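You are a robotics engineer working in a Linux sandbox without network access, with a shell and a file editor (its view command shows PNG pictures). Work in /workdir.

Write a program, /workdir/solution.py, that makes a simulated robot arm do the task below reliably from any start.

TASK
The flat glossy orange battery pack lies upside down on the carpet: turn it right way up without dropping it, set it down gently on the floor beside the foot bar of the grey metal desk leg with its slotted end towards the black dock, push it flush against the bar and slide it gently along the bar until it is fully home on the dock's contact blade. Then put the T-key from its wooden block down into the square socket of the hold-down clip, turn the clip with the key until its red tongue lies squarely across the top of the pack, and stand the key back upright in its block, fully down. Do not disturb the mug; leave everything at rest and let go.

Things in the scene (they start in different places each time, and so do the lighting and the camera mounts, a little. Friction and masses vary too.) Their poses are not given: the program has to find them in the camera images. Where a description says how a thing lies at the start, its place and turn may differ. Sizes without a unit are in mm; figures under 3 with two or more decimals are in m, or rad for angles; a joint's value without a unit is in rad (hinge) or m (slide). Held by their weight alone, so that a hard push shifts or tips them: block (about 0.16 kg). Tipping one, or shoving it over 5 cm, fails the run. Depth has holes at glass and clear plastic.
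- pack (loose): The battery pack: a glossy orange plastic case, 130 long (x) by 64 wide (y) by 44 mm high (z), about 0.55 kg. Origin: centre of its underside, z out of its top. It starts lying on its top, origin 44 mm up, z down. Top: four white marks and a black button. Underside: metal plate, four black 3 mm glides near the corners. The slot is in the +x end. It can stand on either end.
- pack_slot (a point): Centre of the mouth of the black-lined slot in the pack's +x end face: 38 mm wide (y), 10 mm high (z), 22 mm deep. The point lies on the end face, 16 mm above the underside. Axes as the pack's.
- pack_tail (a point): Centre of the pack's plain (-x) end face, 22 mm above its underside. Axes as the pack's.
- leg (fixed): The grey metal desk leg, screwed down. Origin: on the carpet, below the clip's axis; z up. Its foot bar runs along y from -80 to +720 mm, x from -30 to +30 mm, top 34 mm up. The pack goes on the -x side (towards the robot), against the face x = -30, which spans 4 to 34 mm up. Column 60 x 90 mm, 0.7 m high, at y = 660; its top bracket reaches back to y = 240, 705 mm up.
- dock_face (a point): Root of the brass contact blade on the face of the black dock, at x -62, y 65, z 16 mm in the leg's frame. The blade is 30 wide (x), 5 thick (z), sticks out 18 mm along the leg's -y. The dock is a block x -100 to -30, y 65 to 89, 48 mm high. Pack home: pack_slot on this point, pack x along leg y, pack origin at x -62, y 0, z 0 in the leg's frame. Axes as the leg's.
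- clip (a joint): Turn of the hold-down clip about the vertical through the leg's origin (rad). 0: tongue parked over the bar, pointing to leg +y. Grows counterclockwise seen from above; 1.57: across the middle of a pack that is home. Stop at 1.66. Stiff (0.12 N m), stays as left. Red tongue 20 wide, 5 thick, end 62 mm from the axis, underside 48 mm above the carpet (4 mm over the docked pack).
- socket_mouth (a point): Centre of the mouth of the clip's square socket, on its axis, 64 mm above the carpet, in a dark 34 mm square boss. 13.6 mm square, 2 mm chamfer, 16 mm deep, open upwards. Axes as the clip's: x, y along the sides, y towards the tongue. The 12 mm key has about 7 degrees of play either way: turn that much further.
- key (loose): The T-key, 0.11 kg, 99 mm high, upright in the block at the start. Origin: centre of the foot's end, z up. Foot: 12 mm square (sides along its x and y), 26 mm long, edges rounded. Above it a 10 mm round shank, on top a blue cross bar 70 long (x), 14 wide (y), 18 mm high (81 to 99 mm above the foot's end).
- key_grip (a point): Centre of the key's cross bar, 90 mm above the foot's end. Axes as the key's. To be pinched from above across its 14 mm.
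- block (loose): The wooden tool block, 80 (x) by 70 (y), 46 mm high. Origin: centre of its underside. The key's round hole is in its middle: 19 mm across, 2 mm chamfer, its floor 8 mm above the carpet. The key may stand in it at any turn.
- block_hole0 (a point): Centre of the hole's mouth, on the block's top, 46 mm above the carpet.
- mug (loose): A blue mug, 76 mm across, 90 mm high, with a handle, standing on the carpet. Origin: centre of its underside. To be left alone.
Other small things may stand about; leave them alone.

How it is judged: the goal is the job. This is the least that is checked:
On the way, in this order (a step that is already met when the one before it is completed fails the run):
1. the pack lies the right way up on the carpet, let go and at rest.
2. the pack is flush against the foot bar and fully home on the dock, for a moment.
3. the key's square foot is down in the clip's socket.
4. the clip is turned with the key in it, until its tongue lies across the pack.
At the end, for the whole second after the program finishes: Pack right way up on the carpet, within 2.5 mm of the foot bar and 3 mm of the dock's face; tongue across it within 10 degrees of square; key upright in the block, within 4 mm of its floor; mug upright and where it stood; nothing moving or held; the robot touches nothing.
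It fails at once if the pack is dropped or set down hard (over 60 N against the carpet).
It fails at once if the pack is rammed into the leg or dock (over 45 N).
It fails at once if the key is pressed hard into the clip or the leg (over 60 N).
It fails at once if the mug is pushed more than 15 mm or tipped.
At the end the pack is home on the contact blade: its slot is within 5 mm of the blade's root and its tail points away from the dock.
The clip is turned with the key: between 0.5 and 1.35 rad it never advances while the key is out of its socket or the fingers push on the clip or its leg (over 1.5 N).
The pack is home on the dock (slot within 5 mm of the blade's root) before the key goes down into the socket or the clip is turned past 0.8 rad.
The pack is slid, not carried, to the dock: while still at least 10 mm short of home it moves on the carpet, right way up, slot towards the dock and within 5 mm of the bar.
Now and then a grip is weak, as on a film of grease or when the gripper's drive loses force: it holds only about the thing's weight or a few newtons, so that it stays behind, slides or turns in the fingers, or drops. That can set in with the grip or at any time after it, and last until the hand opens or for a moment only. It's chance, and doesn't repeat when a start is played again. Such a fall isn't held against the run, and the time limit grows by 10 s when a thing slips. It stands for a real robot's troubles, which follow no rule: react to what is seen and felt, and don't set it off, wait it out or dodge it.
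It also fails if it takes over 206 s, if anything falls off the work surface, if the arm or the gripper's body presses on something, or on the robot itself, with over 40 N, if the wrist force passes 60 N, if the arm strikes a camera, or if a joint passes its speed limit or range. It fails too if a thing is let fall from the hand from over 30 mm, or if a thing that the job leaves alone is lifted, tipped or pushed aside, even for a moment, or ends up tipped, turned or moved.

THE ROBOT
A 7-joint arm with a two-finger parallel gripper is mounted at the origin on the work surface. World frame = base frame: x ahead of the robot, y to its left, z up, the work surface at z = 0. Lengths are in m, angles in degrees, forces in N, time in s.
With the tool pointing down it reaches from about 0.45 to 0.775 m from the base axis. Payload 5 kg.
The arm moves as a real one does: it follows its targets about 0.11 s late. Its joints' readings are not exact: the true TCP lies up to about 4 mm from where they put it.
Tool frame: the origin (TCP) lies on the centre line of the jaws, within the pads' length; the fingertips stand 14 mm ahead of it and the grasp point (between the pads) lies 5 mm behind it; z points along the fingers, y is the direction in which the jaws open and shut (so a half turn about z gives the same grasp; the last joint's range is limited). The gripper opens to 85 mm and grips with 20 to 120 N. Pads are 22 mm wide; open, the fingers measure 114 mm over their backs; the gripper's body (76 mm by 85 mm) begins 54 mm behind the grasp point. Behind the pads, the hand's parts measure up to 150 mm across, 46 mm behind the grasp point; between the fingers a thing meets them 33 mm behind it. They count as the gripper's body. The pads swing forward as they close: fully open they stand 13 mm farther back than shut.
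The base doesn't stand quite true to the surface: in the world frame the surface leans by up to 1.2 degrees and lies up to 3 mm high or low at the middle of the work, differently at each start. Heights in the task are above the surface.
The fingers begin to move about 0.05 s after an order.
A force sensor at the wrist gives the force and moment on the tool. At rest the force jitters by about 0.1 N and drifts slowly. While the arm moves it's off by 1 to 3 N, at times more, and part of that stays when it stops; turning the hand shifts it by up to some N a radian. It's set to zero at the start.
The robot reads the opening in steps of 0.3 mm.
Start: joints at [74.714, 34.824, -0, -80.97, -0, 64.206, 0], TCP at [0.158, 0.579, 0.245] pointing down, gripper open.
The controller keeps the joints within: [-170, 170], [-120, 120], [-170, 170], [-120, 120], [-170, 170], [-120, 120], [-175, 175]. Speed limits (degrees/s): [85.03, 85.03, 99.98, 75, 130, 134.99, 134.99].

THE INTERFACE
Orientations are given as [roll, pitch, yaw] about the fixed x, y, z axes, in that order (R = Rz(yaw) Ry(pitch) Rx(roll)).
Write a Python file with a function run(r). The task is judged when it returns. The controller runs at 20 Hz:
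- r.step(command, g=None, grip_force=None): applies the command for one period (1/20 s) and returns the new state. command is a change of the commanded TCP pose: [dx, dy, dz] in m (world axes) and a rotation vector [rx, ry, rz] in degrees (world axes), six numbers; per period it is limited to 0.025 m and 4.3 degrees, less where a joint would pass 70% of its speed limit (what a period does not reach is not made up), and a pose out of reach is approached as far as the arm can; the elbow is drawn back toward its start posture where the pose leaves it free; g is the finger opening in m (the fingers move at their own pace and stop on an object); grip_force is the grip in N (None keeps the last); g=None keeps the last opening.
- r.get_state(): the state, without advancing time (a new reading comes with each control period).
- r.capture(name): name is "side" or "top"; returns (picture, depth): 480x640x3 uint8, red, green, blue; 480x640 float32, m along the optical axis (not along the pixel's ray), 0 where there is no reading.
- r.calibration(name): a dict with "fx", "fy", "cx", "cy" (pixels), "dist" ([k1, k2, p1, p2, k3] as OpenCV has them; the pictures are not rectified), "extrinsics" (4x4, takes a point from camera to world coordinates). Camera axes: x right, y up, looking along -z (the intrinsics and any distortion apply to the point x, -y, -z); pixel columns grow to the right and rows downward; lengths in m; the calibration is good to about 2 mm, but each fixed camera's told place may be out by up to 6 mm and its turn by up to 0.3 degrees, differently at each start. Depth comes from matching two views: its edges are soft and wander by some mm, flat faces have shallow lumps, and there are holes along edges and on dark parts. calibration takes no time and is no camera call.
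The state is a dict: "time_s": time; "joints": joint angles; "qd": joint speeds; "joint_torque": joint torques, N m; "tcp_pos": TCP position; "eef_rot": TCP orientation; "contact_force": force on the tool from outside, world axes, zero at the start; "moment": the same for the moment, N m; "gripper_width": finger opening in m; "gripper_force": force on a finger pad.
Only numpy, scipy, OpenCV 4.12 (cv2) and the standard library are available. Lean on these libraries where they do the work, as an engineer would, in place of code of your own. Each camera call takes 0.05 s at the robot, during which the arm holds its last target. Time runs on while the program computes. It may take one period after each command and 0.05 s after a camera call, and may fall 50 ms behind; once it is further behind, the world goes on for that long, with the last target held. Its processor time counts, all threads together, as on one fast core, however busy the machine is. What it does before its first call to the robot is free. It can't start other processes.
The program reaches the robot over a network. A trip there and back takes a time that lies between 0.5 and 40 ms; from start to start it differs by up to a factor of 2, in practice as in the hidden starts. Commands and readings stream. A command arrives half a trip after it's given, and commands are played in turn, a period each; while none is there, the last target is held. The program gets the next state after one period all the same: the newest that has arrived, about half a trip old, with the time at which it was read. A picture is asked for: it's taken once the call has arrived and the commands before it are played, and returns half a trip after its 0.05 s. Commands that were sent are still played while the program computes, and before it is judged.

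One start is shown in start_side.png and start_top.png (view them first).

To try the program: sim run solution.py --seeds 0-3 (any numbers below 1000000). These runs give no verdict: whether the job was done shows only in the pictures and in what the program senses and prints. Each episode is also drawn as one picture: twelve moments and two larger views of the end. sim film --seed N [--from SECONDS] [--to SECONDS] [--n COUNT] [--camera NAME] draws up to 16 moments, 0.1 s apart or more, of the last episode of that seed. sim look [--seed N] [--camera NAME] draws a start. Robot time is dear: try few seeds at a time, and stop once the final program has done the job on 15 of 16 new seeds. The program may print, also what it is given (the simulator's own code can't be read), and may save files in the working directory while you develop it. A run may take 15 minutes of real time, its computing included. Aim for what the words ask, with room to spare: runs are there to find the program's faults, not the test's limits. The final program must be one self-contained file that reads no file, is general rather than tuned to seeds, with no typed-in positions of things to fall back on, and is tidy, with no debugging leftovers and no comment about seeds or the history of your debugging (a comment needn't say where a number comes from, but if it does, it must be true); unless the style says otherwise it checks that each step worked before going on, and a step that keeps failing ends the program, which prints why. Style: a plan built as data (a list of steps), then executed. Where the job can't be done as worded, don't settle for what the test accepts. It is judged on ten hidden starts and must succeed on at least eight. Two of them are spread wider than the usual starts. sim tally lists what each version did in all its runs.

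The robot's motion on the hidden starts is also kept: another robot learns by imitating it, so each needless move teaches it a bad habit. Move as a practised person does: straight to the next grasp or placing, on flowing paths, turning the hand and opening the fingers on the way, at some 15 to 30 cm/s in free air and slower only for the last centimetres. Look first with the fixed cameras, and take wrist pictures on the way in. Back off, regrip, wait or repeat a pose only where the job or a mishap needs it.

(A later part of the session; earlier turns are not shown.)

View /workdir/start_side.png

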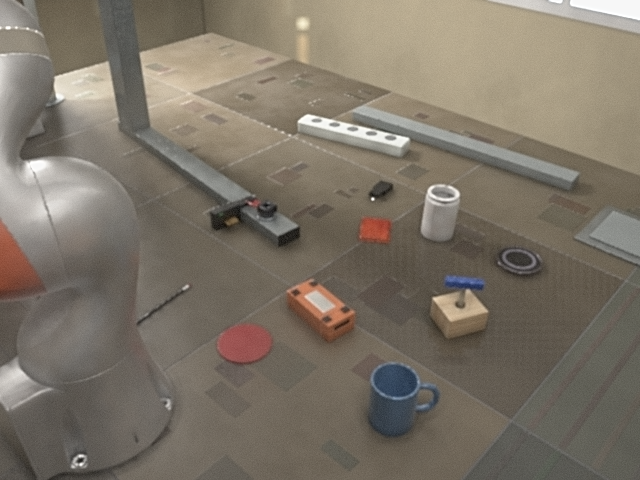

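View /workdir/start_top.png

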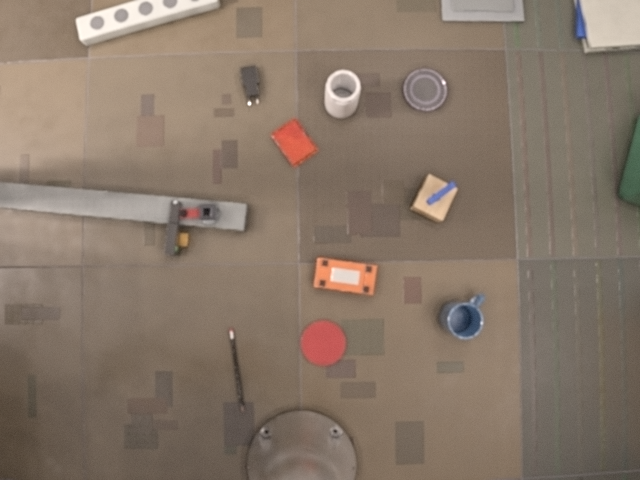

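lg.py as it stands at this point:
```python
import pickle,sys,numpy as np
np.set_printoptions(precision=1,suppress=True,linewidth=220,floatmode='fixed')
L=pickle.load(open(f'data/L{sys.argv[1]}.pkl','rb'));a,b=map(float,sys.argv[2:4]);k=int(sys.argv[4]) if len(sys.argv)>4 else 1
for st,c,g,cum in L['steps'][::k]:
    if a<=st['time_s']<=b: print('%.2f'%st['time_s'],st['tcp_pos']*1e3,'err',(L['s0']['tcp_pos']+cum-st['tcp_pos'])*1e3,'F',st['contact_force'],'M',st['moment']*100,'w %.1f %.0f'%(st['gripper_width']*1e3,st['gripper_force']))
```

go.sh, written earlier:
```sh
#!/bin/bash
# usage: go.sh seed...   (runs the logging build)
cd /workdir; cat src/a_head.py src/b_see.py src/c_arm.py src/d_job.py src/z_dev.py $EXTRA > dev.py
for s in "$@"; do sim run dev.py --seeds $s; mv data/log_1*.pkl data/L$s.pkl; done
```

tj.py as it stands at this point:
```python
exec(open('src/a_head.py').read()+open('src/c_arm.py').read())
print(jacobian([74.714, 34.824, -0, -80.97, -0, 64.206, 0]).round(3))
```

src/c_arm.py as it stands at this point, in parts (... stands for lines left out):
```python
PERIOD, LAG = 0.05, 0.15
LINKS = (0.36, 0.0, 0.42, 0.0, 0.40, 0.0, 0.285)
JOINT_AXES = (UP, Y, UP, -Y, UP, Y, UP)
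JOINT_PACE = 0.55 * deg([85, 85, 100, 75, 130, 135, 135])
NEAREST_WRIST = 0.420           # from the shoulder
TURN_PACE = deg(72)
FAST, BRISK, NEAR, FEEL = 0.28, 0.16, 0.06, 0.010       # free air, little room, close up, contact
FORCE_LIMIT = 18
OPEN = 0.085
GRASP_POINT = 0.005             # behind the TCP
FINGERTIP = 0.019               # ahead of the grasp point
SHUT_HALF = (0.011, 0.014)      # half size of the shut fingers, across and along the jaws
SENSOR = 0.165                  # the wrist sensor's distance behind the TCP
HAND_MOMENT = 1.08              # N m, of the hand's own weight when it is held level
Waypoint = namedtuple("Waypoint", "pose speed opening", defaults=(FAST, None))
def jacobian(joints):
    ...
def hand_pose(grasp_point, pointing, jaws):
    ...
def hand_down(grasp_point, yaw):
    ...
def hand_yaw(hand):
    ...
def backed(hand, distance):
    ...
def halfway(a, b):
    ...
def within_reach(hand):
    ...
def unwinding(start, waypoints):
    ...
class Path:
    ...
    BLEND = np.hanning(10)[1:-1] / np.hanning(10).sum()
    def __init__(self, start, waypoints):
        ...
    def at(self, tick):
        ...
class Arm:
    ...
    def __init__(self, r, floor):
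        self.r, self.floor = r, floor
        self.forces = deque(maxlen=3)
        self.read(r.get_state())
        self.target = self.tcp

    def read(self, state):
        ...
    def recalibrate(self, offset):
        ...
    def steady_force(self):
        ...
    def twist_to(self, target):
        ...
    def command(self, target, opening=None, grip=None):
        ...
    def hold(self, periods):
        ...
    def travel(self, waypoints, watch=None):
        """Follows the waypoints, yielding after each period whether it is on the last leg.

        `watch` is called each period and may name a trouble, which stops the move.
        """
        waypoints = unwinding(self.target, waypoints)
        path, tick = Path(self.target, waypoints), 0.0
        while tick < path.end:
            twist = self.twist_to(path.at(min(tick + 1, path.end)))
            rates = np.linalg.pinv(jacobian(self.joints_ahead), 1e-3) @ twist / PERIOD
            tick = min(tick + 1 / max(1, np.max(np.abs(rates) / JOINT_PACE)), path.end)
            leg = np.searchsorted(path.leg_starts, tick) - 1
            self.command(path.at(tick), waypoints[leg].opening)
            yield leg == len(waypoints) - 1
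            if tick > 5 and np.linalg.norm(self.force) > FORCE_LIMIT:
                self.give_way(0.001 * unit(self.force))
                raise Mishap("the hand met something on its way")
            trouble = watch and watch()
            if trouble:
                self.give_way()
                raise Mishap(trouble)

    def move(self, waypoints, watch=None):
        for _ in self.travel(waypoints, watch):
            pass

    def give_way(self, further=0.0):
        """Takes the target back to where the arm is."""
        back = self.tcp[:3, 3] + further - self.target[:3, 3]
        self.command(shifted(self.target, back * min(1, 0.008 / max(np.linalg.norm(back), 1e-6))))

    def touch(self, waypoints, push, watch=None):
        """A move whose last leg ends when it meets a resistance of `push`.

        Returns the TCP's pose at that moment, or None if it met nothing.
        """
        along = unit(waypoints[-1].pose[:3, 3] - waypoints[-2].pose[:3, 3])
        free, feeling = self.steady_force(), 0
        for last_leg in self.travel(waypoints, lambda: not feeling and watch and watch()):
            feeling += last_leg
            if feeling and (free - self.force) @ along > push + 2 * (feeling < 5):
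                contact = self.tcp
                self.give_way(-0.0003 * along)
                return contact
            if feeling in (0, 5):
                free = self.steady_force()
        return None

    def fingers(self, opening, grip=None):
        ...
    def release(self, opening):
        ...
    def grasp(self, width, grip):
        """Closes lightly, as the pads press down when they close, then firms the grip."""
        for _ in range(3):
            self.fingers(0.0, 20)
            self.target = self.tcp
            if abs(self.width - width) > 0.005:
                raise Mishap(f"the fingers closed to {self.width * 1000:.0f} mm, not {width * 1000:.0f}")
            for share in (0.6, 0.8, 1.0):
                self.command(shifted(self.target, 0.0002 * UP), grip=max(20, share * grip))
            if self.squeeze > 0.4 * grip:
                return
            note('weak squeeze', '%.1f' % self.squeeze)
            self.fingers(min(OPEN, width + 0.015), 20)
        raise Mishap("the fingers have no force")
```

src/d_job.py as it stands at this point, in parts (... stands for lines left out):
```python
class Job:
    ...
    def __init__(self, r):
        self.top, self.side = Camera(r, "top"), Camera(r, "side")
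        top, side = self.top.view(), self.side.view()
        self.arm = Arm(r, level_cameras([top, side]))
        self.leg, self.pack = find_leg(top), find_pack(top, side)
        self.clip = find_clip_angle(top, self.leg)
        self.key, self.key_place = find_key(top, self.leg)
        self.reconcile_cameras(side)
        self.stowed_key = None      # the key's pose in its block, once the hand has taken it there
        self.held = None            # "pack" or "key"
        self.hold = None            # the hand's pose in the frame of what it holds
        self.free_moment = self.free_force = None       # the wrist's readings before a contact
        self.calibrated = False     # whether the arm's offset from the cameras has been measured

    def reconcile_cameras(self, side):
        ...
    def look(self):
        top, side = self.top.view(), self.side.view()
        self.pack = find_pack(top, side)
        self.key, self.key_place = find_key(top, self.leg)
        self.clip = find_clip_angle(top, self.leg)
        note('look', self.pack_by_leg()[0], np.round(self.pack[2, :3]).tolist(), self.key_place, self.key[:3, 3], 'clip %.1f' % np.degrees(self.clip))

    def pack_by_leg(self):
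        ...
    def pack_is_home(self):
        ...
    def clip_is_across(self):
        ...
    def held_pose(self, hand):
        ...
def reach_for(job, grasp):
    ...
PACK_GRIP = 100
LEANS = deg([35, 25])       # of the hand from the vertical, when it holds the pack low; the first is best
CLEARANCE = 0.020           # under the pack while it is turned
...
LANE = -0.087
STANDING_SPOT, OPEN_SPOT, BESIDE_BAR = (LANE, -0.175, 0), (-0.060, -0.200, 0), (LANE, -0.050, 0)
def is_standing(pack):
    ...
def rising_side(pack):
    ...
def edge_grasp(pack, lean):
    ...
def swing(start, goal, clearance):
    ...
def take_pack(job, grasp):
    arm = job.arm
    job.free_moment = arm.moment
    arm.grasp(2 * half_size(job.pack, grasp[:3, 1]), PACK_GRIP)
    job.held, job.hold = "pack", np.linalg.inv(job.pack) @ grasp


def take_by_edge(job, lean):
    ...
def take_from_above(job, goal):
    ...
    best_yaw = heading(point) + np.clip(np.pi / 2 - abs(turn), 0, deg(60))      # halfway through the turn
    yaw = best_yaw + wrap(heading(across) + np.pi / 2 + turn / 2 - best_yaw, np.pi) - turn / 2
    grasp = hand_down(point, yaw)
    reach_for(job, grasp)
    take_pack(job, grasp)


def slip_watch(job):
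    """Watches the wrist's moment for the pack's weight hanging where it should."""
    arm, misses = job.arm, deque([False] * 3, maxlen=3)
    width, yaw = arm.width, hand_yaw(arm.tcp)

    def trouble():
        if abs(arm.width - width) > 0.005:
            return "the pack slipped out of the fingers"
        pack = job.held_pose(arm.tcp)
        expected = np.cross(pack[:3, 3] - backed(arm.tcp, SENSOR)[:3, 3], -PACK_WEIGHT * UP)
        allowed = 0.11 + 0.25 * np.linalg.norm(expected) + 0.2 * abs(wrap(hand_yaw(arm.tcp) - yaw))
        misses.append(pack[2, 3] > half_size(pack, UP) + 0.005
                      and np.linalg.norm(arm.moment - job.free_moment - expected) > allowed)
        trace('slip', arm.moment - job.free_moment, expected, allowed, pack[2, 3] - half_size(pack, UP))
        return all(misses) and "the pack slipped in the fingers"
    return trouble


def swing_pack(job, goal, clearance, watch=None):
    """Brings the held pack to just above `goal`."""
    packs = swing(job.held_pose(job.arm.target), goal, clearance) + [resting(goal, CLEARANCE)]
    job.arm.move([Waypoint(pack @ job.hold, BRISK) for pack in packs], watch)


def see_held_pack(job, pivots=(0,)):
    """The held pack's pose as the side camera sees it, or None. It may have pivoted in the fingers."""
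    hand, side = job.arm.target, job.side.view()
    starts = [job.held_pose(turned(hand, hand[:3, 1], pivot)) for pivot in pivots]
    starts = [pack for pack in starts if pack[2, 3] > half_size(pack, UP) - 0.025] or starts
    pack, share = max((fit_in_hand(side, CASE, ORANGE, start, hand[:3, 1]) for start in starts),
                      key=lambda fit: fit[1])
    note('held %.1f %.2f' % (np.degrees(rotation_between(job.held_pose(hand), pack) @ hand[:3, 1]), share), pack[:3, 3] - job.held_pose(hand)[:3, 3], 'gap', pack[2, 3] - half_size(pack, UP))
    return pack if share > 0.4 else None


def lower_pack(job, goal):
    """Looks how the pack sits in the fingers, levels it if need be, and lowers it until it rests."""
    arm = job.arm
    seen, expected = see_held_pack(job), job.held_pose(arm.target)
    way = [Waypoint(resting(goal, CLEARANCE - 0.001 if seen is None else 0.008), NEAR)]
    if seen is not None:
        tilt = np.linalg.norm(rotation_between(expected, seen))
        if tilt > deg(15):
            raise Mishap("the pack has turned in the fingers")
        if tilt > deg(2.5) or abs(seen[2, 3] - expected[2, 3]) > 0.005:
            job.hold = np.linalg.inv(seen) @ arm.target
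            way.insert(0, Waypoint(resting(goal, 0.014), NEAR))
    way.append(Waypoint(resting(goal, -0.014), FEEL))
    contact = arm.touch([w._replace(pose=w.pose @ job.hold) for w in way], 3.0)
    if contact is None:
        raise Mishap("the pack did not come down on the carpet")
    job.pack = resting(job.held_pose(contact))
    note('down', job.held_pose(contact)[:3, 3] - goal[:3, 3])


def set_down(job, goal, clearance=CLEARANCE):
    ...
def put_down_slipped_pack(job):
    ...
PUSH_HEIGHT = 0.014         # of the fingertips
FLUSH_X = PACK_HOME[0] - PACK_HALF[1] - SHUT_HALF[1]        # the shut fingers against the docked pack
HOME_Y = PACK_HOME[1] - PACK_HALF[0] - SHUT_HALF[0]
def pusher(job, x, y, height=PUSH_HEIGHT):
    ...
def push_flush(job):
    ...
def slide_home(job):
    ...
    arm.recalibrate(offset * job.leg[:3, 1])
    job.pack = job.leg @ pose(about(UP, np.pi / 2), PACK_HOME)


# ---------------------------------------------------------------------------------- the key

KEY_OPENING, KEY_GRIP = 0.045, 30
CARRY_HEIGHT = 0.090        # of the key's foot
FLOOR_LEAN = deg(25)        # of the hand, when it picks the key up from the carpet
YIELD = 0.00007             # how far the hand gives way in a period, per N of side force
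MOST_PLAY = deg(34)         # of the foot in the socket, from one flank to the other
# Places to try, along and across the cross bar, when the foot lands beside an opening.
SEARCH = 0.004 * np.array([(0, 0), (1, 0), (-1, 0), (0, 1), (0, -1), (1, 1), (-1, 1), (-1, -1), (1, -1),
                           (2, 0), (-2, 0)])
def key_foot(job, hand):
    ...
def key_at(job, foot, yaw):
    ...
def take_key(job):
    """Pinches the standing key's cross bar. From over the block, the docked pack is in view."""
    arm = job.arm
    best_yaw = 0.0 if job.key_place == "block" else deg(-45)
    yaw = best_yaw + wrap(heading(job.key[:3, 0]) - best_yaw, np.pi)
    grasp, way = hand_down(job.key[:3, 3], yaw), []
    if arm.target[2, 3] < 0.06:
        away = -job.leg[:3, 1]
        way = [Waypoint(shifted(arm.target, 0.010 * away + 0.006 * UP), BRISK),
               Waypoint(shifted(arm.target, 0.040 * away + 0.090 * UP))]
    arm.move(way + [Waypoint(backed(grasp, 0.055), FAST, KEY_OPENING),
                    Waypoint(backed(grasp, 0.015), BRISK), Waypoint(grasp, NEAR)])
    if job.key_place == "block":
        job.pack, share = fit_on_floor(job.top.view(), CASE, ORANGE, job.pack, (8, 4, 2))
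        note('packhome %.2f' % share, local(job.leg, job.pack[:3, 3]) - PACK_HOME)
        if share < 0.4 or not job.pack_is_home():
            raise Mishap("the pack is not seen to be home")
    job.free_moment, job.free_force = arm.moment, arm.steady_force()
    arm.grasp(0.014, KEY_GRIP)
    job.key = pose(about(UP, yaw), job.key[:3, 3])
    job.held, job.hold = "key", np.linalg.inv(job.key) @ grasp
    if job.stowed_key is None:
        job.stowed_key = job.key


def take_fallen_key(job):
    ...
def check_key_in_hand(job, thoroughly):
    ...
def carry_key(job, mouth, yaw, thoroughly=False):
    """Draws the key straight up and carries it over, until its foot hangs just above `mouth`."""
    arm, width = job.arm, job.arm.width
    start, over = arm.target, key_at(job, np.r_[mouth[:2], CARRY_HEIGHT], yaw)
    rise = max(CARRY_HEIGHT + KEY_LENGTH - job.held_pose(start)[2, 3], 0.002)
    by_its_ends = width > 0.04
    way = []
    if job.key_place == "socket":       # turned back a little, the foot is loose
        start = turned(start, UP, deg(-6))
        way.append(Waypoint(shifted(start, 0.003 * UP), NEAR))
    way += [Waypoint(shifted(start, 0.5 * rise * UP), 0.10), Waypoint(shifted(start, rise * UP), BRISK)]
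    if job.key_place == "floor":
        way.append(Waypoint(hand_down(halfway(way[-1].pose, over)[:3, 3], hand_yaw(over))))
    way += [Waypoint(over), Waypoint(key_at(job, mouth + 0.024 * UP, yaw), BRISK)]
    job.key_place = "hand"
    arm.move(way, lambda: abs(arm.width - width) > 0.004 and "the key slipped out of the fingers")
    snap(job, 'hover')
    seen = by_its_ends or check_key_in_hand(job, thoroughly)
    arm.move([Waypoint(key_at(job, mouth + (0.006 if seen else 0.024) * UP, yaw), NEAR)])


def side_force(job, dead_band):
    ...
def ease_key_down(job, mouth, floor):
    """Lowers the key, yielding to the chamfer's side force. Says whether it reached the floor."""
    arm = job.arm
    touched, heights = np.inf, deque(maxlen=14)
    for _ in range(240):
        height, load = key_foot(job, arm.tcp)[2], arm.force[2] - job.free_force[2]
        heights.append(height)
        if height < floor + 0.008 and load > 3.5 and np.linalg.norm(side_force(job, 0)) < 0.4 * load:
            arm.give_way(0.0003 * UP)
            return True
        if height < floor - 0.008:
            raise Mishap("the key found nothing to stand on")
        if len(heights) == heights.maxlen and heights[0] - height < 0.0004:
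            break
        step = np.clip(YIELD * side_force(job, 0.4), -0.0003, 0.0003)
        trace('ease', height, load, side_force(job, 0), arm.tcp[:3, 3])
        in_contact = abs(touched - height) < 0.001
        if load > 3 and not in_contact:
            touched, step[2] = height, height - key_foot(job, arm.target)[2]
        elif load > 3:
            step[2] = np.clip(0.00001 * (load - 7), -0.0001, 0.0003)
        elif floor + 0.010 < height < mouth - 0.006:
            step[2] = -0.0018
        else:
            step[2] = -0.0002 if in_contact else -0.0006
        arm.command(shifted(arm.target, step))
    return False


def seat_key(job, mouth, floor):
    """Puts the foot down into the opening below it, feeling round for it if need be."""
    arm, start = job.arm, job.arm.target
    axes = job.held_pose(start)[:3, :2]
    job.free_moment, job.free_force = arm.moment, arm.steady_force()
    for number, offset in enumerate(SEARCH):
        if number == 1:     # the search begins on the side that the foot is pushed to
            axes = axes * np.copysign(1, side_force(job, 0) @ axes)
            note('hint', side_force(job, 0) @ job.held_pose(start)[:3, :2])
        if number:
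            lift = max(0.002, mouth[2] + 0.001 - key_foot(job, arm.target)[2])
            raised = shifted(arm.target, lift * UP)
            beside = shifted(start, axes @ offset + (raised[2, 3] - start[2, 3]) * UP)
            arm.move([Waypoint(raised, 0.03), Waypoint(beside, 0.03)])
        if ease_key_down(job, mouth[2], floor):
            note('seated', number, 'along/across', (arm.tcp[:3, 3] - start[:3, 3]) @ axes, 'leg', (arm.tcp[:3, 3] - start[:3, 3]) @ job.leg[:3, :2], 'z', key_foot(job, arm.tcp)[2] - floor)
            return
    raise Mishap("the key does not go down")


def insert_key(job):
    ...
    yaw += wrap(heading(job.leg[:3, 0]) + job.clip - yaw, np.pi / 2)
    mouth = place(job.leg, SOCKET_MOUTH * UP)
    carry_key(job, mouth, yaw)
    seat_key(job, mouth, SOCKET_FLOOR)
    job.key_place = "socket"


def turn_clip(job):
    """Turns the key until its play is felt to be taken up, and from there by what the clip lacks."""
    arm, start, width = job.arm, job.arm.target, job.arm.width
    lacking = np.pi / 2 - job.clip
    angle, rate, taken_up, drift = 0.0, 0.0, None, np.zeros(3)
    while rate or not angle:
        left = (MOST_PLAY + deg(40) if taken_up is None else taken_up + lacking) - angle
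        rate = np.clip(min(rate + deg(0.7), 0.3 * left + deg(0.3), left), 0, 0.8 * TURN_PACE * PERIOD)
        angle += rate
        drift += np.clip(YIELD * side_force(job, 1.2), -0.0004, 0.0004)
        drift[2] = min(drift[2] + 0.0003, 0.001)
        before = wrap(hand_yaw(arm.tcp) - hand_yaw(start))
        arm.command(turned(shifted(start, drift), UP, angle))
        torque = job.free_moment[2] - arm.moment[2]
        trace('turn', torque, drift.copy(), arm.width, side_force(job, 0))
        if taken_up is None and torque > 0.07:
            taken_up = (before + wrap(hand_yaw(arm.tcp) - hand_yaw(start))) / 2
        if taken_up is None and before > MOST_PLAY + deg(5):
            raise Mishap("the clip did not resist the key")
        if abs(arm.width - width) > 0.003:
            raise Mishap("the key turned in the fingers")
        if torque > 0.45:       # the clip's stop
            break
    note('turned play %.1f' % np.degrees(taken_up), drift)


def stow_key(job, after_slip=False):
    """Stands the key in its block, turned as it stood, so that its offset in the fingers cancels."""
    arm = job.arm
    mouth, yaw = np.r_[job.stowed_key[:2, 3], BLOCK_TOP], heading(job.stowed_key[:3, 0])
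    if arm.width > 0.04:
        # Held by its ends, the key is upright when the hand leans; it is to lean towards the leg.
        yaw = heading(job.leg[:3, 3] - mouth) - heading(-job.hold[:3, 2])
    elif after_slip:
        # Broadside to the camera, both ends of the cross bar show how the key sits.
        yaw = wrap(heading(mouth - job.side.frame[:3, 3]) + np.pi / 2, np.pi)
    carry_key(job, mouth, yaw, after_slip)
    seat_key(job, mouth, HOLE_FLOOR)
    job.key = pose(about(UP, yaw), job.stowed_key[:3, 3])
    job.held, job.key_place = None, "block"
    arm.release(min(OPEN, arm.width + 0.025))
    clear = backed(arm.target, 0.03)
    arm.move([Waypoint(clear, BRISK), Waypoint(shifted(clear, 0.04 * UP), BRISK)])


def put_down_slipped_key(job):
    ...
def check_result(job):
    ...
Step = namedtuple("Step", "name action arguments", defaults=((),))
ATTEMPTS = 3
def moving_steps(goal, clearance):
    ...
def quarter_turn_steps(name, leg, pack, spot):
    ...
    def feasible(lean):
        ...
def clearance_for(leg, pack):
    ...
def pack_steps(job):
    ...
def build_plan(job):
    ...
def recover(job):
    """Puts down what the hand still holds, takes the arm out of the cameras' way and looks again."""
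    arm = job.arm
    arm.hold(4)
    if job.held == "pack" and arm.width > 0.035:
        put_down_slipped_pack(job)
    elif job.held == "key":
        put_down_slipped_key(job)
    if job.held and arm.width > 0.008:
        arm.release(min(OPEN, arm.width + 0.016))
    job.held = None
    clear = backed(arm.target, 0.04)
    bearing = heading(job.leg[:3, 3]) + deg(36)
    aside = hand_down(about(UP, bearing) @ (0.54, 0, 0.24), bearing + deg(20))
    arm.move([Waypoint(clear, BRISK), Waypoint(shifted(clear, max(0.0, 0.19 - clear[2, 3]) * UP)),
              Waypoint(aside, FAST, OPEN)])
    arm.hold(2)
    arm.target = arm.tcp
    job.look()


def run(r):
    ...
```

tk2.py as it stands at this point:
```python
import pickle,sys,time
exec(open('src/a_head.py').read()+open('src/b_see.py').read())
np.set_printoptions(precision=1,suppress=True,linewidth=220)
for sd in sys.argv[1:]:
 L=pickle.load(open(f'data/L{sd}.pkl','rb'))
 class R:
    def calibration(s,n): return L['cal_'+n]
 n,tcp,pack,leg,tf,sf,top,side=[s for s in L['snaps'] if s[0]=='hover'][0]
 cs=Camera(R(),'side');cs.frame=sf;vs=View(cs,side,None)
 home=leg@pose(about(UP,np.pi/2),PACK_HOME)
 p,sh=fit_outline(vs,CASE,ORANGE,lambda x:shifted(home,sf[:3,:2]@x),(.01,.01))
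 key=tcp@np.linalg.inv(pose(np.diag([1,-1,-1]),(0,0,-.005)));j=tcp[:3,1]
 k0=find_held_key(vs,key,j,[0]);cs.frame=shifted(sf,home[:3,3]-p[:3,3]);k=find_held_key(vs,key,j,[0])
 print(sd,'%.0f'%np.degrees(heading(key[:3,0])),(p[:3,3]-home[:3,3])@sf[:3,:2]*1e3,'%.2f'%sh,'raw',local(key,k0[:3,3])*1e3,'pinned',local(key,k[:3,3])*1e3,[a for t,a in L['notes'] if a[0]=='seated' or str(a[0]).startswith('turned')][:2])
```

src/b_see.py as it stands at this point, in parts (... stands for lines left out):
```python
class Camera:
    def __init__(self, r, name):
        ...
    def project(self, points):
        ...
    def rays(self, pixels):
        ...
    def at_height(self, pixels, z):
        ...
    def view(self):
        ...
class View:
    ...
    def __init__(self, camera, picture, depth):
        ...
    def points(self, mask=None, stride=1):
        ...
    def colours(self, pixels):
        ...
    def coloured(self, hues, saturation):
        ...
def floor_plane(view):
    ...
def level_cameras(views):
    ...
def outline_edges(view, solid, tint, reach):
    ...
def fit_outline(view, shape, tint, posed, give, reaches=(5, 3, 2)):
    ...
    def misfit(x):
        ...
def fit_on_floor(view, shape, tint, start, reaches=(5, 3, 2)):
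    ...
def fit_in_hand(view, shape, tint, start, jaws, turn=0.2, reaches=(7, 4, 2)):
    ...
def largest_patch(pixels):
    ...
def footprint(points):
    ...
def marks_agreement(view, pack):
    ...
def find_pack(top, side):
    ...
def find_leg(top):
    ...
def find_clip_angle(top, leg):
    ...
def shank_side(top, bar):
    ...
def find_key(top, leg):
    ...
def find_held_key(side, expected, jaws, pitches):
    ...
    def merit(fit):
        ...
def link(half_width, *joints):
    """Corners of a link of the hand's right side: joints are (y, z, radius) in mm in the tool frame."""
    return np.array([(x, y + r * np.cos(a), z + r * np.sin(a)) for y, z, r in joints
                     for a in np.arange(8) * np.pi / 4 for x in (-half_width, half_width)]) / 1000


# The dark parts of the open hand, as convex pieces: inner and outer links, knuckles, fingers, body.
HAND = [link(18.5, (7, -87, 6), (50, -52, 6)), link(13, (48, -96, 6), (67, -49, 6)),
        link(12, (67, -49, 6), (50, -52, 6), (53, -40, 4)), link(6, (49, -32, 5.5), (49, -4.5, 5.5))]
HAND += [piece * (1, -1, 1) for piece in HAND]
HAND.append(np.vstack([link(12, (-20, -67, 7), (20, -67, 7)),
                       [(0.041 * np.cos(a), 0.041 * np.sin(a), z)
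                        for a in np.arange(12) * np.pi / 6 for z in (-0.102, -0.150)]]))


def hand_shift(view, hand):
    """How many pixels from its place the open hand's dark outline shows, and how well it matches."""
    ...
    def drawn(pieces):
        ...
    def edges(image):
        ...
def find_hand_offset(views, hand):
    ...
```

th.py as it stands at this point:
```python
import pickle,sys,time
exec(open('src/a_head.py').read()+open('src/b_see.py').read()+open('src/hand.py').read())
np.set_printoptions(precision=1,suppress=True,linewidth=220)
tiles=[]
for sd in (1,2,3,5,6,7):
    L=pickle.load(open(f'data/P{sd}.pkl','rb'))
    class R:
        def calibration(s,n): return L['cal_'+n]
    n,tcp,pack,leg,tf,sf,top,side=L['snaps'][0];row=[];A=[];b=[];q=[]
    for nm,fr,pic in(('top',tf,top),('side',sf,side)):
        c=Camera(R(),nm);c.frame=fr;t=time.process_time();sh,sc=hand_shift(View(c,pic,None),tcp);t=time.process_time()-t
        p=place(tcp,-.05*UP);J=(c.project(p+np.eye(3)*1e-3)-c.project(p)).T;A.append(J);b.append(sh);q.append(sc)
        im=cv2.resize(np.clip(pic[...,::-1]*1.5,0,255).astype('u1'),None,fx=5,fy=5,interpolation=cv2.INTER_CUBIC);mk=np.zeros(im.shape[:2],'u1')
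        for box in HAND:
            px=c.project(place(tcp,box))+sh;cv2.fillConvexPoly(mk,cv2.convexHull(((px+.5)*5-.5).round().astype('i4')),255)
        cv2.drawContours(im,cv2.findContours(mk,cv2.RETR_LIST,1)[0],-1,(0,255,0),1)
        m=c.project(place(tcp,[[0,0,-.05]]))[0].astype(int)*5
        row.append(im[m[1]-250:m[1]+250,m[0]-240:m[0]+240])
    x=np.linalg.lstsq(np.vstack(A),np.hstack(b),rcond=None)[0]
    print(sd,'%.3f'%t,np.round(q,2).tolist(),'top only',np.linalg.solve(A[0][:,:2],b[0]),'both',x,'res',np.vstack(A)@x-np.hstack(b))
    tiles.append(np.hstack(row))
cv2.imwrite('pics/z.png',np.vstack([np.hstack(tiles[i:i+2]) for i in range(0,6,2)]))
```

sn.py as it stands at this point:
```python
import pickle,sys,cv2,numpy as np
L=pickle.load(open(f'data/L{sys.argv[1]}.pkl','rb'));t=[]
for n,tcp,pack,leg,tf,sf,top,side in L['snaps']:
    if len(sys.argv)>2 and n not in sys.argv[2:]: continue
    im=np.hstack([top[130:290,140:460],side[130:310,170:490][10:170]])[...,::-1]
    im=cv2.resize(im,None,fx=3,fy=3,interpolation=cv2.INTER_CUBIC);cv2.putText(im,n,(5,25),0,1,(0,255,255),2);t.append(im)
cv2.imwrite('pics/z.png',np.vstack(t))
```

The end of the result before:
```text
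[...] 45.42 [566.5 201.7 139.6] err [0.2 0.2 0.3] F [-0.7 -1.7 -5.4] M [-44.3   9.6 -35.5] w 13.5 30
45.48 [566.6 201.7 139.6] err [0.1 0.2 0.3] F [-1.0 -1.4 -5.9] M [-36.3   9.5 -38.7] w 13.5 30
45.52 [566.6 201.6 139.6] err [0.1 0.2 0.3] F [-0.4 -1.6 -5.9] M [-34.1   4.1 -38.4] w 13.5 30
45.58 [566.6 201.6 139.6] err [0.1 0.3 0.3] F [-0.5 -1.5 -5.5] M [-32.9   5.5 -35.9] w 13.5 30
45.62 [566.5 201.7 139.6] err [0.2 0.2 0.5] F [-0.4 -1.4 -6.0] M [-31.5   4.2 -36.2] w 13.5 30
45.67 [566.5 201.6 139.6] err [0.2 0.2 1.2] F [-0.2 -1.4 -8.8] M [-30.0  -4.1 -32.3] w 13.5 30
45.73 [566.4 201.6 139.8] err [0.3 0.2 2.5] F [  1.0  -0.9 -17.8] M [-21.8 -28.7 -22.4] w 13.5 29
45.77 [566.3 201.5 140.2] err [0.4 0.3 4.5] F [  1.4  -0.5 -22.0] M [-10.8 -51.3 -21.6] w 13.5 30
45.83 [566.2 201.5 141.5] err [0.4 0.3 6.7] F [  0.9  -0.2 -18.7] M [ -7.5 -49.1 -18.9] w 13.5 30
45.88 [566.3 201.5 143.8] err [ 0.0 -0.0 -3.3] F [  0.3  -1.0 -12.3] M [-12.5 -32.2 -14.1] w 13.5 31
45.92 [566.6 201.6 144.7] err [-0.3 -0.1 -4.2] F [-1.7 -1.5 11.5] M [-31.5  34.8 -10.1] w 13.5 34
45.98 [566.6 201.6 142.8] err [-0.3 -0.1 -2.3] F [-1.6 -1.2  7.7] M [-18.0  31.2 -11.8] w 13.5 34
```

```bash
cd /workdir; python3 - <<'E'
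s=open('src/c_arm.py').read()
s=s.replace('''                self.give_way(0.001 * unit(self.force))
''','''                self.give_way(unit(self.force), 0.0005)
''').replace('''            if trouble:
                self.give_way()''','''            if trouble:
                self.give_way(UP, 0.001)''')
a=s.index('    def give_way');b=s.index('    def touch')
s=s[:a]+'''    def give_way(self, direction, further):
        """Takes back what the target leads the arm by against `direction`, and a little more."""
        lead = np.clip((self.tcp[:3, 3] - self.target[:3, 3]) @ direction, 0, 0.008)
        self.command(shifted(self.target, (lead + further) * direction))

    def relax(self):
        """Comes to rest, yielding to any large force."""
        for period in range(30):
            excess = np.linalg.norm(self.force) - 10
            if excess < 0 and period > 3:
                break
            self.command(shifted(self.target, np.clip(0.00002 * excess, 0, 0.0003) * unit(self.force)))

'''+s[b:]
s=s.replace("self.give_way(-0.0003 * along)","self.give_way(-along, 0.0003)")
a=s.index('    def grasp')
s=s[:a]+'''    def grip_is_weak(self):
        return self.squeeze < 0.85 * self.grip

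    def grasp(self, width, grip):
        """Closes lightly, as the pads press down when they close, then firms the grip."""
        self.grip = grip
        for attempt in range(3):
            self.fingers(0.0, 20)
            self.target = self.tcp
            if abs(self.width - width) > 0.005:
                raise Mishap(f"the fingers closed to {self.width * 1000:.0f} mm, not {width * 1000:.0f}")
            for share in (0.6, 0.8, 1, 1, 1):
                self.command(shifted(self.target, 0.00015 * UP), grip=max(20, share * grip))
                if share == 1 and not self.grip_is_weak():
                    return
            note('weak squeeze', '%.1f' % self.squeeze)
            self.fingers(min(OPEN, width + 0.012), 20)
        raise Mishap("the fingers' grip stays weak")

'''
s=s.replace("for attempt in range(3)","for _ in range(3)").replace("        self.forces = deque(maxlen=3)\n","        self.forces, self.grip = deque(maxlen=3), 0\n")
open('src/c_arm.py','w').write(s)

s=open('src/d_job.py').read()
s=s.replace('''    job.free_moment = arm.moment
    arm.grasp(2''','''    job.free_moment, job.free_force = arm.moment, arm.steady_force()
    arm.grasp(2''')
a=s.index('def slip_watch');b=s.index('def swing_pack')
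s=s[:a]+'''def slip_watch(job):
    """Watches the grip, and the wrist for the pack's weight hanging where it should."""
    arm, doubts = job.arm, deque([False] * 3, maxlen=3)
    start, width = arm.tcp, arm.width

    def trouble():
        pack = job.held_pose(arm.tcp)
        aloft = pack[2, 3] > half_size(pack, UP) + 0.005
        if abs(arm.width - width) > 0.005:
            return "the pack slipped out of the fingers"
        if aloft and arm.force[2] - job.free_force[2] > 4:
            return "the pack touched down too soon"
        expected = np.cross(pack[:3, 3] - backed(arm.tcp, SENSOR)[:3, 3], -PACK_WEIGHT * UP)
        # The pack's mass varies, and the sensor's zero shifts as the hand turns.
        allowed = 0.15 + 0.35 * np.linalg.norm(expected) + 0.2 * np.linalg.norm(rotation_between(start, arm.tcp))
        doubts.append(arm.grip_is_weak()
                      or aloft and np.linalg.norm(arm.moment - job.free_moment - expected) > allowed)
        trace('slip', arm.moment - job.free_moment, expected, allowed, pack[2, 3] - half_size(pack, UP))
        return all(doubts) and "the pack slips in the fingers"
    return trouble


'''+s[b:]
a=s.index('def see_held_pack');b=s.index('def lower_pack')
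s=s[:a]+'''def see_held_pack(job, pivots=(0,)):
    """The held pack's pose as the cameras see it, or None. It may have pivoted in the fingers."""
    hand, top, side = job.arm.target, job.top.view(), job.side.view()
    jaws = hand[:3, 1]
    starts = [job.held_pose(turned(hand, jaws, pivot)) for pivot in pivots]
    starts = [pack for pack in starts if pack[2, 3] > half_size(pack, UP) - 0.025] or starts
    # The top camera shows where the jaws really are, which the side camera would take for a slip.
    from_above, share = max((fit_in_hand(side, CASE, ORANGE, start, jaws) for start in starts),
                            key=lambda fit: fit[1])
    start = starts[0] if len(starts) == 1 else from_above
    from_above, share = fit_on_floor(top, CASE, ORANGE, start, (7, 4, 2))
    aside = jaws * ((from_above[:3, 3] - start[:3, 3]) @ jaws) * (share > 0.4)
    note('above %.2f' % share, from_above[:3, 3] - start[:3, 3])
    pack, share = fit_in_hand(side, CASE, ORANGE, shifted(start, aside), jaws)
    pack = shifted(pack, -aside)
    note('held %.1f %.2f' % (np.degrees(rotation_between(job.held_pose(hand), pack) @ hand[:3, 1]), share), pack[:3, 3] - job.held_pose(hand)[:3, 3], 'gap', pack[2, 3] - half_size(pack, UP))
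    return pack if share > 0.4 else None


'''+s[b:]
s=s.replace('''    from_above, share = max((fit_in_hand(side, CASE, ORANGE, start, jaws) for start in starts),
                            key=lambda fit: fit[1])
    start = starts[0] if len(starts) == 1 else from_above
''','')
s=s.replace('''    # The top camera shows where the jaws''','''    start = starts[0]
    if len(starts) > 1:
        start = max((fit_in_hand(side, CASE, ORANGE, pack, jaws) for pack in starts), key=lambda fit: fit[1])[0]
    # The top camera shows where the jaws''')
s=s.replace("CARRY_HEIGHT = 0.090 ","CARRY_HEIGHT = 0.100 ")
s=s.replace('''    way = []
    if job.key_place == "socket":       # turned back a little, the foot is loose
        start = turned(start, UP, deg(-6))
        way.append(Waypoint(shifted(start, 0.003 * UP), NEAR))
    way += [Waypoint(shifted(start, 0.5''','''    way = [Waypoint(shifted(start, 0.5''')
s=s.replace('''    arm, width = job.arm, job.arm.width
    start, over =''','''    arm, width = job.arm, job.arm.width
    if job.key_place == "socket" and arm.grip_is_weak():
        note('regrip')
        arm.release(KEY_OPENING / 2)
        arm.grasp(0.014, KEY_GRIP)
    start, over =''')
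s=s.replace("load > 3.5 and np.linalg","load > 2.4 and np.linalg").replace("arm.give_way(0.0003 * UP)","arm.give_way(UP, 0.0003)")
a=s.index('def turn_clip');b=s.index('def stow_key')
s=s[:a]+'''def turn_clip(job):
    """Turns the key until its play is felt to be taken up, and from there by what the clip lacks."""
    arm, width, parked = job.arm, job.arm.width, job.clip
    yaw = hand_yaw(arm.target)
    angle, rate, felt, taken_up = 0.0, 0.0, 0.0, None

    def turn_by(step, dead_band):
        aside = np.clip(YIELD * side_force(job, dead_band), -0.0004, 0.0004)
        arm.command(turned(shifted(arm.target, aside), UP, step))
        trace('turn', job.free_moment[2] - arm.moment[2], arm.target[:3, 3], arm.width, side_force(job, 0))
        if abs(arm.width - width) > 0.003:
            raise Mishap("the key turned in the fingers")
        return job.free_moment[2] - arm.moment[2]

    origin = arm.target[:3, 3]
    while taken_up is None or job.clip < np.pi / 2 - deg(1):
        left = np.pi if taken_up is None else taken_up + np.pi / 2 - parked - angle
        rate = np.clip(min(rate + deg(0.7), 0.35 * left + deg(0.2), left), 0, 0.85 * TURN_PACE * PERIOD)
        angle += rate
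        torque = turn_by(rate, 1.2)
        before, felt = felt, wrap(hand_yaw(arm.tcp) - yaw)
        if taken_up is None and torque > 0.07:
            taken_up = (before + felt) / 2
        if taken_up is not None:
            job.clip = parked + felt - taken_up
        elif felt > MOST_PLAY + deg(5):
            raise Mishap("the clip did not resist the key")
        if torque > 0.3 and felt > taken_up + deg(5):       # the clip's stop
            break
        if left <= 0 and abs(felt - before) < deg(0.1):
            break
    note('turned play %.1f' % np.degrees(taken_up), 'tq %.2f' % torque, arm.target[:3, 3] - origin)
    for step in deg([-1, -2, -2, -1.5, -1]):        # back to where the foot is loose
        turn_by(step, 0.5)


'''+s[b:]
s=s.replace('''    arm.hold(4)
    if job.held == "pack"''','''    arm.relax()
    if job.held == "pack"''')
s=s.replace('''        self.clip = find_clip_angle(top, self.leg)
        note('look''','''        clip = find_clip_angle(top, self.leg)
        if self.key_place != "socket" or abs(clip - self.clip) > deg(20):       # the key hides some of it
            self.clip = clip
        note('look''')
open('src/d_job.py','w').write(s)
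E
cat > th2.py <<'E'
import pickle,sys,time
src=open('src/a_head.py').read()+open('src/b_see.py').read()
def note(*a):pass
np.set_printoptions(precision=1,suppress=True,linewidth=220)
for rep in ({},{'link(18.5':'link(16','link(12, (-20':'link(9, (-20','link(12, (67':'link(10, (67','link(13, (48':'link(11, (48'},{'(50, -52, 6)':'(50, -54, 6)','(67, -49, 6)':'(67, -51, 6)','-67, 7':'-69, 7','link(18.5':'link(17','link(12, (-20':'link(10, (-20','link(12, (67':'link(11, (67'}):
  t=src
  for a,b in rep.items(): t=t.replace(a,b)
  exec(t);O=[];Q=[]
  for sd in (1,2,3,5,6,7):
    L=pickle.load(open(f'data/P{sd}.pkl','rb'))
    class R:
        def calibration(s,n): return L['cal_'+n]
    n,tcp,pack,leg,tf,sf,top,side=L['snaps'][0];V=[]
    for nm,fr,pic in(('top',tf,top),('side',sf,side)):
        c=Camera(R(),nm);c.frame=fr;V.append(View(c,pic,None));Q.append(hand_shift(V[-1],tcp)[1])
    O.append(find_hand_offset(V,tcp)*1e3)
  print(np.array(O).T,np.mean(O,0),'%.2f %.2f'%(np.mean(Q),min(Q)))
E
python3 th2.py
```

```text
Traceback (most recent call last):
  File "/workdir/th2.py", line 4, in <module>
    np.set_printoptions(precision=1,suppress=True,linewidth=220)
    ^^
NameError: name 'np' is not defined
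```

```bash
cd /workdir; sed -i '1s/$/,numpy as np/' th2.py; python3 th2.py
```

```text
[[ 5.4 -4.3  0.9 -0.9 -1.7  2.4]
 [-7.  -9.9 -2.9 -7.3 -7.5 -7.7]
 [ 0.2  0.6  0.7  1.1  3.4  5.2]] [ 0.3 -7.1  1.9] 0.51 0.40
[[ 5.8 -4.3  0.3 -0.8 -0.7  2.9]
 [-6.  -8.5 -1.2 -6.1 -5.7 -6.2]
 [ 0.4  0.8  1.7  1.3  3.1  5.1]] [ 0.5 -5.6  2.1] 0.50 0.40
[[ 5.  -4.3  0.3 -0.8 -1.   2.5]
 [-5.8 -8.5 -1.2 -6.  -5.6 -6. ]
 [ 2.8  0.8  1.7  2.   3.9  5.9]] [ 0.3 -5.5  2.8] 0.50 0.41
```

```bash
cd /workdir; sed -i 's/link(18.5/link(16/; s/link(12, (-20/link(9, (-20/; s/link(12, (67/link(10, (67/; s/link(13, (48/link(11, (48/' src/b_see.py; ./go.sh 4 5 144
```

```text
seed 4: ran (45.73 s, 0.13 s of it while the program computed)
  peaks (forces smoothed over 0.04 s; joint_speed as a share of its limit): {'wrist_N': 23.29, 'joint_speed': 0.57}
  printed:
    0.00 start [599.  217.9   0. ] [485.2 -18.3  22. ] yaw -97 clip 10.7
    3.23 hand top 0.57
    3.23 hand side 0.41
    3.23 hand offset [ 2.7 -5.9  6.2] 1.10
    7.03 above 0.63 [5.2 2.8 0. ]
    7.03 held -0.3 0.72 [ 0.6  4.9 -2. ] gap 17.9
    9.12 down [-0.1 -0.2 -6.4]
    14.47 above 0.76 [2.4 1.2 0. ]
    14.47 held -1.9 0.71 [0.2 1.2 0.9] gap 18.7
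    16.43 down [-0.  -0.1 -4.7]
    20.43 flush 1.3
    25.08 home 3.5
    27.88 packhome 0.97 [0.7 2.8 0. ]
    31.51 inhand [-3.2  0.   2.2] 0.4
    34.53 seated 0 along/across [-0.1  0.3] leg [0.3 0.2] z -1.7
    36.43 turned play 16.3 tq 0.11 [0.2 0.9 0. ]
    39.53 inhand [0.3 0.  1.4] -1.4
    42.92 seated 0 along/across [0.2 0. ] leg [ 0.2 -0. ] z -0.4
    44.07 clip 88.9 [1.1 2.9 0. ] key 1.00 [1.7 1.  0. ]
    Done: the pack is docked and clipped, and the key is back in its block.
seed 4 drawn, picture: /workdir/pics/film_23_4.png
1 run
seed 5: ran (45.04 s, 0.17 s of it while the program computed)
  peaks (forces smoothed over 0.04 s; joint_speed as a share of its limit): {'wrist_N': 21.81, 'joint_speed': 0.59}
  printed:
    0.00 start [595.9 235.    0. ] [ 539.5 -126.1   22. ] yaw -84 clip 8.5
    3.62 hand top 0.55
    3.62 hand side 0.70
    3.62 hand offset [-0.8 -6.1  1.3] 0.41
    7.31 above 0.94 [3.8 0.3 0. ]
    7.31 held -1.1 0.63 [ 0.2  2.7 -0.6] gap 19.0
    9.34 down [-0.1 -0.1 -5.8]
    14.72 above 0.69 [ 2.1 -3.3  0. ]
    14.72 held 7.1 0.56 [0.6 8.7 1.6] gap 13.7
    15.70 down [-0.1  0.   5.1]
    19.48 flush 1.3
    24.03 home 2.8
    27.18 packhome 0.95 [ 1.3  3.1 -0. ]
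    30.90 inhand [-2.8 -0.   1.6] -0.5
    33.85 seated 0 along/across [-0.1  0.3] leg [0.3 0.2] z -0.7
    35.75 turned play 16.9 tq 0.06 [0.2 0.7 0. ]
    38.90 inhand [-0.2  0.   1.5] -0.4
    42.25 seated 0 along/across [0.2 0.1] leg [ 0.2 -0. ] z -0.5
    43.40 clip 88.6 [ 1.3  3.2 -0. ] key 1.00 [1.5 0.4 0. ]
    Done: the pack is docked and clipped, and the key is back in its block.
seed 5 drawn, picture: /workdir/pics/film_24_5.png
1 run
seed 144: ran (55.14 s, 0.19 s of it while the program computed)
  peaks (forces smoothed over 0.04 s; joint_speed as a share of its limit): {'wrist_N': 19.29, 'joint_speed': 0.58}
  printed:
    0.00 start [592.9 191.4   0. ] [508.2 -19.8  22. ] yaw -101 clip 10.3
    3.31 hand top 0.50
    3.31 hand side 0.53
    3.31 hand offset [ 1.7 -4.1  4.2] 0.87
    7.09 above 0.90 [ 3.4 -1.6  0. ]
    7.09 held 0.5 0.73 [ 0.   0.2 -1.9] gap 17.9
    8.83 down [ 0.  -0.1 -2.9]
    14.27 above 0.72 [ 1.2 -3.1  0. ]
    14.27 held 1.0 0.52 [ 0.   0.  -2.6] gap 16.3
    15.66 down [-0.  -0.1  0.7]
    19.55 flush 0.3
    24.20 home 3.9
    26.95 packhome 0.99 [-0.2  4.6 -0. ]
    'insert the key' failed: the key slipped out of the fingers.
    28.17 mishap
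    32.07 look [-62.    4.4  22. ] [0.0, 0.0, 1.0] block [ 592.6 -325.2   98. ] clip 10.9
    36.05 packhome 0.99 [-0.2  4.6 -0. ]
    39.67 inhand [-6.4  0.   4.2] 0.3
    41.78 hint [224.4  70.2]
    44.03 seated 1 along/across [5.2 0.1] leg [5.  1.1] z 0.1
    45.88 turned play 13.8 tq 0.16 [-5.4  4.6  0. ]
    48.98 inhand [-0.1  0.  -1. ] -0.9
    52.34 seated 0 along/across [ 0.2 -0.2] leg [ 0.3 -0. ] z -0.3
    53.49 clip 84.1 [ 0.1  4.7 -0. ] key 1.00 [-0.2 -0.3  0. ]
    Done: the pack is docked and clipped, and the key is back in its block.
seed 144 drawn, picture: /workdir/pics/film_25_144.png
1 run
```

```bash
cd /workdir; python3 lg.py 5 14.2 16 2; cat > th3.py <<'E'
import pickle,sys,time,numpy as np
def note(*a):pass
exec(open('src/a_head.py').read()+open('src/b_see.py').read())
np.set_printoptions(precision=1,suppress=True,linewidth=220)
tiles=[]
for sd in sys.argv[1:]:
    L=pickle.load(open(f'data/L{sd}.pkl','rb'))
    class R:
        def calibration(s,n): return L['cal_'+n]
    sn=[s for s in L['snaps'] if s[0]=='down'];ts=[t for t,a in L['notes'] if str(a[0]).startswith('held')]
    for (n,tcp,pack,leg,tf,sf,top,side),t in zip(sn,ts):
        pic=[v[0] for tt,nm,v in L['caps'] if nm=='side' and abs(tt-t)<.01][0]
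        c=Camera(R(),'side');c.frame=sf;v=View(c,pic,None);j=tcp[:3,1]
        R0=pack[:3,:3];st=resting(pack,.02)
        im=cv2.resize(pic[...,::-1],None,fx=5,fy=5,interpolation=cv2.INTER_CUBIC)
        ti=cv2.resize(np.repeat(np.clip(pic@np.array(ORANGE)*2+60,0,255).astype('u1')[...,None],3,2),None,fx=5,fy=5)
        for a in (0,-7,7):
          for aside in(0,.002):
            q,sh=fit_in_hand(v,CASE,ORANGE,turned(shifted(st,j*aside),j,deg(a)),j);print(sd,a,aside,'%.1f %.2f'%(np.degrees(rotation_between(st,q)@j),sh),(q[:3,3]-st[:3,3])*1e3)
            if a==0:
              px=c.project(place(q,CASE));h=cv2.convexHull(((px+.5)*5-.5).astype('f4'));cv2.polylines(im,[(h*16).astype('i4')],True,(0,255,0),1,cv2.LINE_AA,4)
        m=px.mean(0).astype(int)*5;tiles.append(np.vstack([x[m[1]-210:m[1]+210,m[0]-200:m[0]+200] for x in(im,ti)]))
cv2.imwrite('pics/z.png',np.hstack(tiles))
E
python3 th3.py 5 144
```

View /workdir/pics/z.png

```text
14.27 [501.0 124.6  77.2] err [ 0.7  5.7 -7.0] F [-0.1 -0.8 -5.3] M [-92.3   6.3   3.5] w 62.6 110
14.37 [501.3 129.6  70.4] err [ 0.8  6.3 -7.7] F [-0.0 -1.5 -5.0] M [-109.7    9.0    4.3] w 62.6 110
14.47 [501.6 135.1  63.1] err [ 0.8  6.8 -8.3] F [ 0.1 -1.3 -5.0] M [-125.8    9.8    4.9] w 62.6 110
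14.57 [501.9 140.7  55.5] err [ 0.7  4.5 -5.1] F [ 0.4 -1.7 -5.7] M [-140.6   10.4    5.6] w 62.6 110
14.67 [502.2 144.0  50.7] err [ 0.4  1.8 -1.2] F [-0.2 -1.6 -6.1] M [-154.5   11.0    5.7] w 62.6 110
14.90 [502.6 145.7  49.3] err [0.1 0.1 0.1] F [-0.2 -1.5 -5.0] M [-153.1   11.1    5.6] w 62.6 110
15.00 [502.6 145.5  49.3] err [-0.0 -0.9 -0.0] F [-0.0 -1.6 -5.0] M [-154.1   11.2    5.8] w 62.6 110
15.10 [502.5 144.3  48.9] err [-0.1 -2.7 -0.9] F [-0.2 -1.1 -5.1] M [-148.6   11.1    6.0] w 62.6 110
15.20 [502.2 141.8  47.6] err [-0.0 -2.9 -2.4] F [-1.3 -1.5 -4.7] M [-142.4   11.3    5.5] w 62.6 110
15.30 [502.1 139.4  45.3] err [ 0.1 -1.5 -3.2] F [-0.5 -1.4 -5.1] M [-136.2    9.4    4.5] w 62.6 110
15.40 [502.0 138.3  42.6] err [ 0.1 -0.4 -2.3] F [ 0.0 -1.1 -5.3] M [-131.4    9.4    4.9] w 62.6 110
15.50 [502.0 138.0  40.6] err [ 0.1 -0.1 -1.3] F [-0.4 -1.2 -5.2] M [-130.4    9.6    4.7] w 62.6 110
15.60 [502.0 137.9  39.3] err [ 0.1  0.0 -1.1] F [-0.4 -1.4 -3.2] M [-101.4    7.0    6.7] w 62.6 110
15.70 [502.1 137.9  38.4] err [0.0 0.0 0.6] F [-1.0 -4.4  3.9] M [-21.6  10.3  18.1] w 62.6 110
15.80 [502.1 137.9  38.7] err [ 0.0 -0.0  0.3] F [ 0.0 -1.7  0.3] M [-63.0   4.4   5.0] w 66.3 0
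15.90 [502.1 137.9  39.0] err [-0.0  0.0  0.0] F [-0.3 -1.4  0.1] M [-62.0   5.2   4.0] w 76.3 0
5 0 0 -1.2 0.63 [-0.1 -1.6  3.7]
5 0 0.002 -1.2 0.63 [2.  0.6 1.3]
5 -7 0 -1.3 0.63 [-0.1 -1.6  3.6]
5 -7 0.002 -1.3 0.63 [2.  0.7 1.4]
5 7 0 -1.1 0.62 [-0.1 -1.7  3.6]
5 7 0.002 -1.2 0.63 [2.  0.7 1.5]
5 0 0 6.9 0.60 [0.4 5.5 4.3]
5 0 0.002 7.2 0.57 [2.5 8.1 2. ]
5 -7 0 2.8 0.59 [0.1 2.2 3.8]
5 -7 0.002 2.1 0.64 [2.3 4.1 1.8]
5 7 0 7.5 0.58 [0.4 5.9 4.2]
5 7 0.002 6.8 0.57 [2.5 7.8 2.1]
144 0 0 0.6 0.72 [-0.4 -4.1  2. ]
144 0 0.002 0.5 0.72 [ 1.8 -1.8 -0.2]
144 -7 0 0.6 0.72 [-0.4 -4.   2. ]
144 -7 0.002 0.5 0.73 [ 1.8 -1.8 -0.1]
144 7 0 0.6 0.73 [-0.4 -4.   2. ]
144 7 0.002 0.5 0.73 [ 1.8 -1.8 -0.2]
144 0 0 1.0 0.54 [-0.2 -2.2 -0.9]
144 0 0.002 0.8 0.51 [ 2.  -0.  -2.6]
144 -7 0 0.4 0.59 [-0.3 -3.1 -0.9]
144 -7 0.002 -0.0 0.66 [ 1.9 -1.1 -3.5]
144 7 0 4.2 0.59 [0.2 2.  0.8]
144 7 0.002 1.2 0.50 [ 2.1  0.7 -1.9]
```

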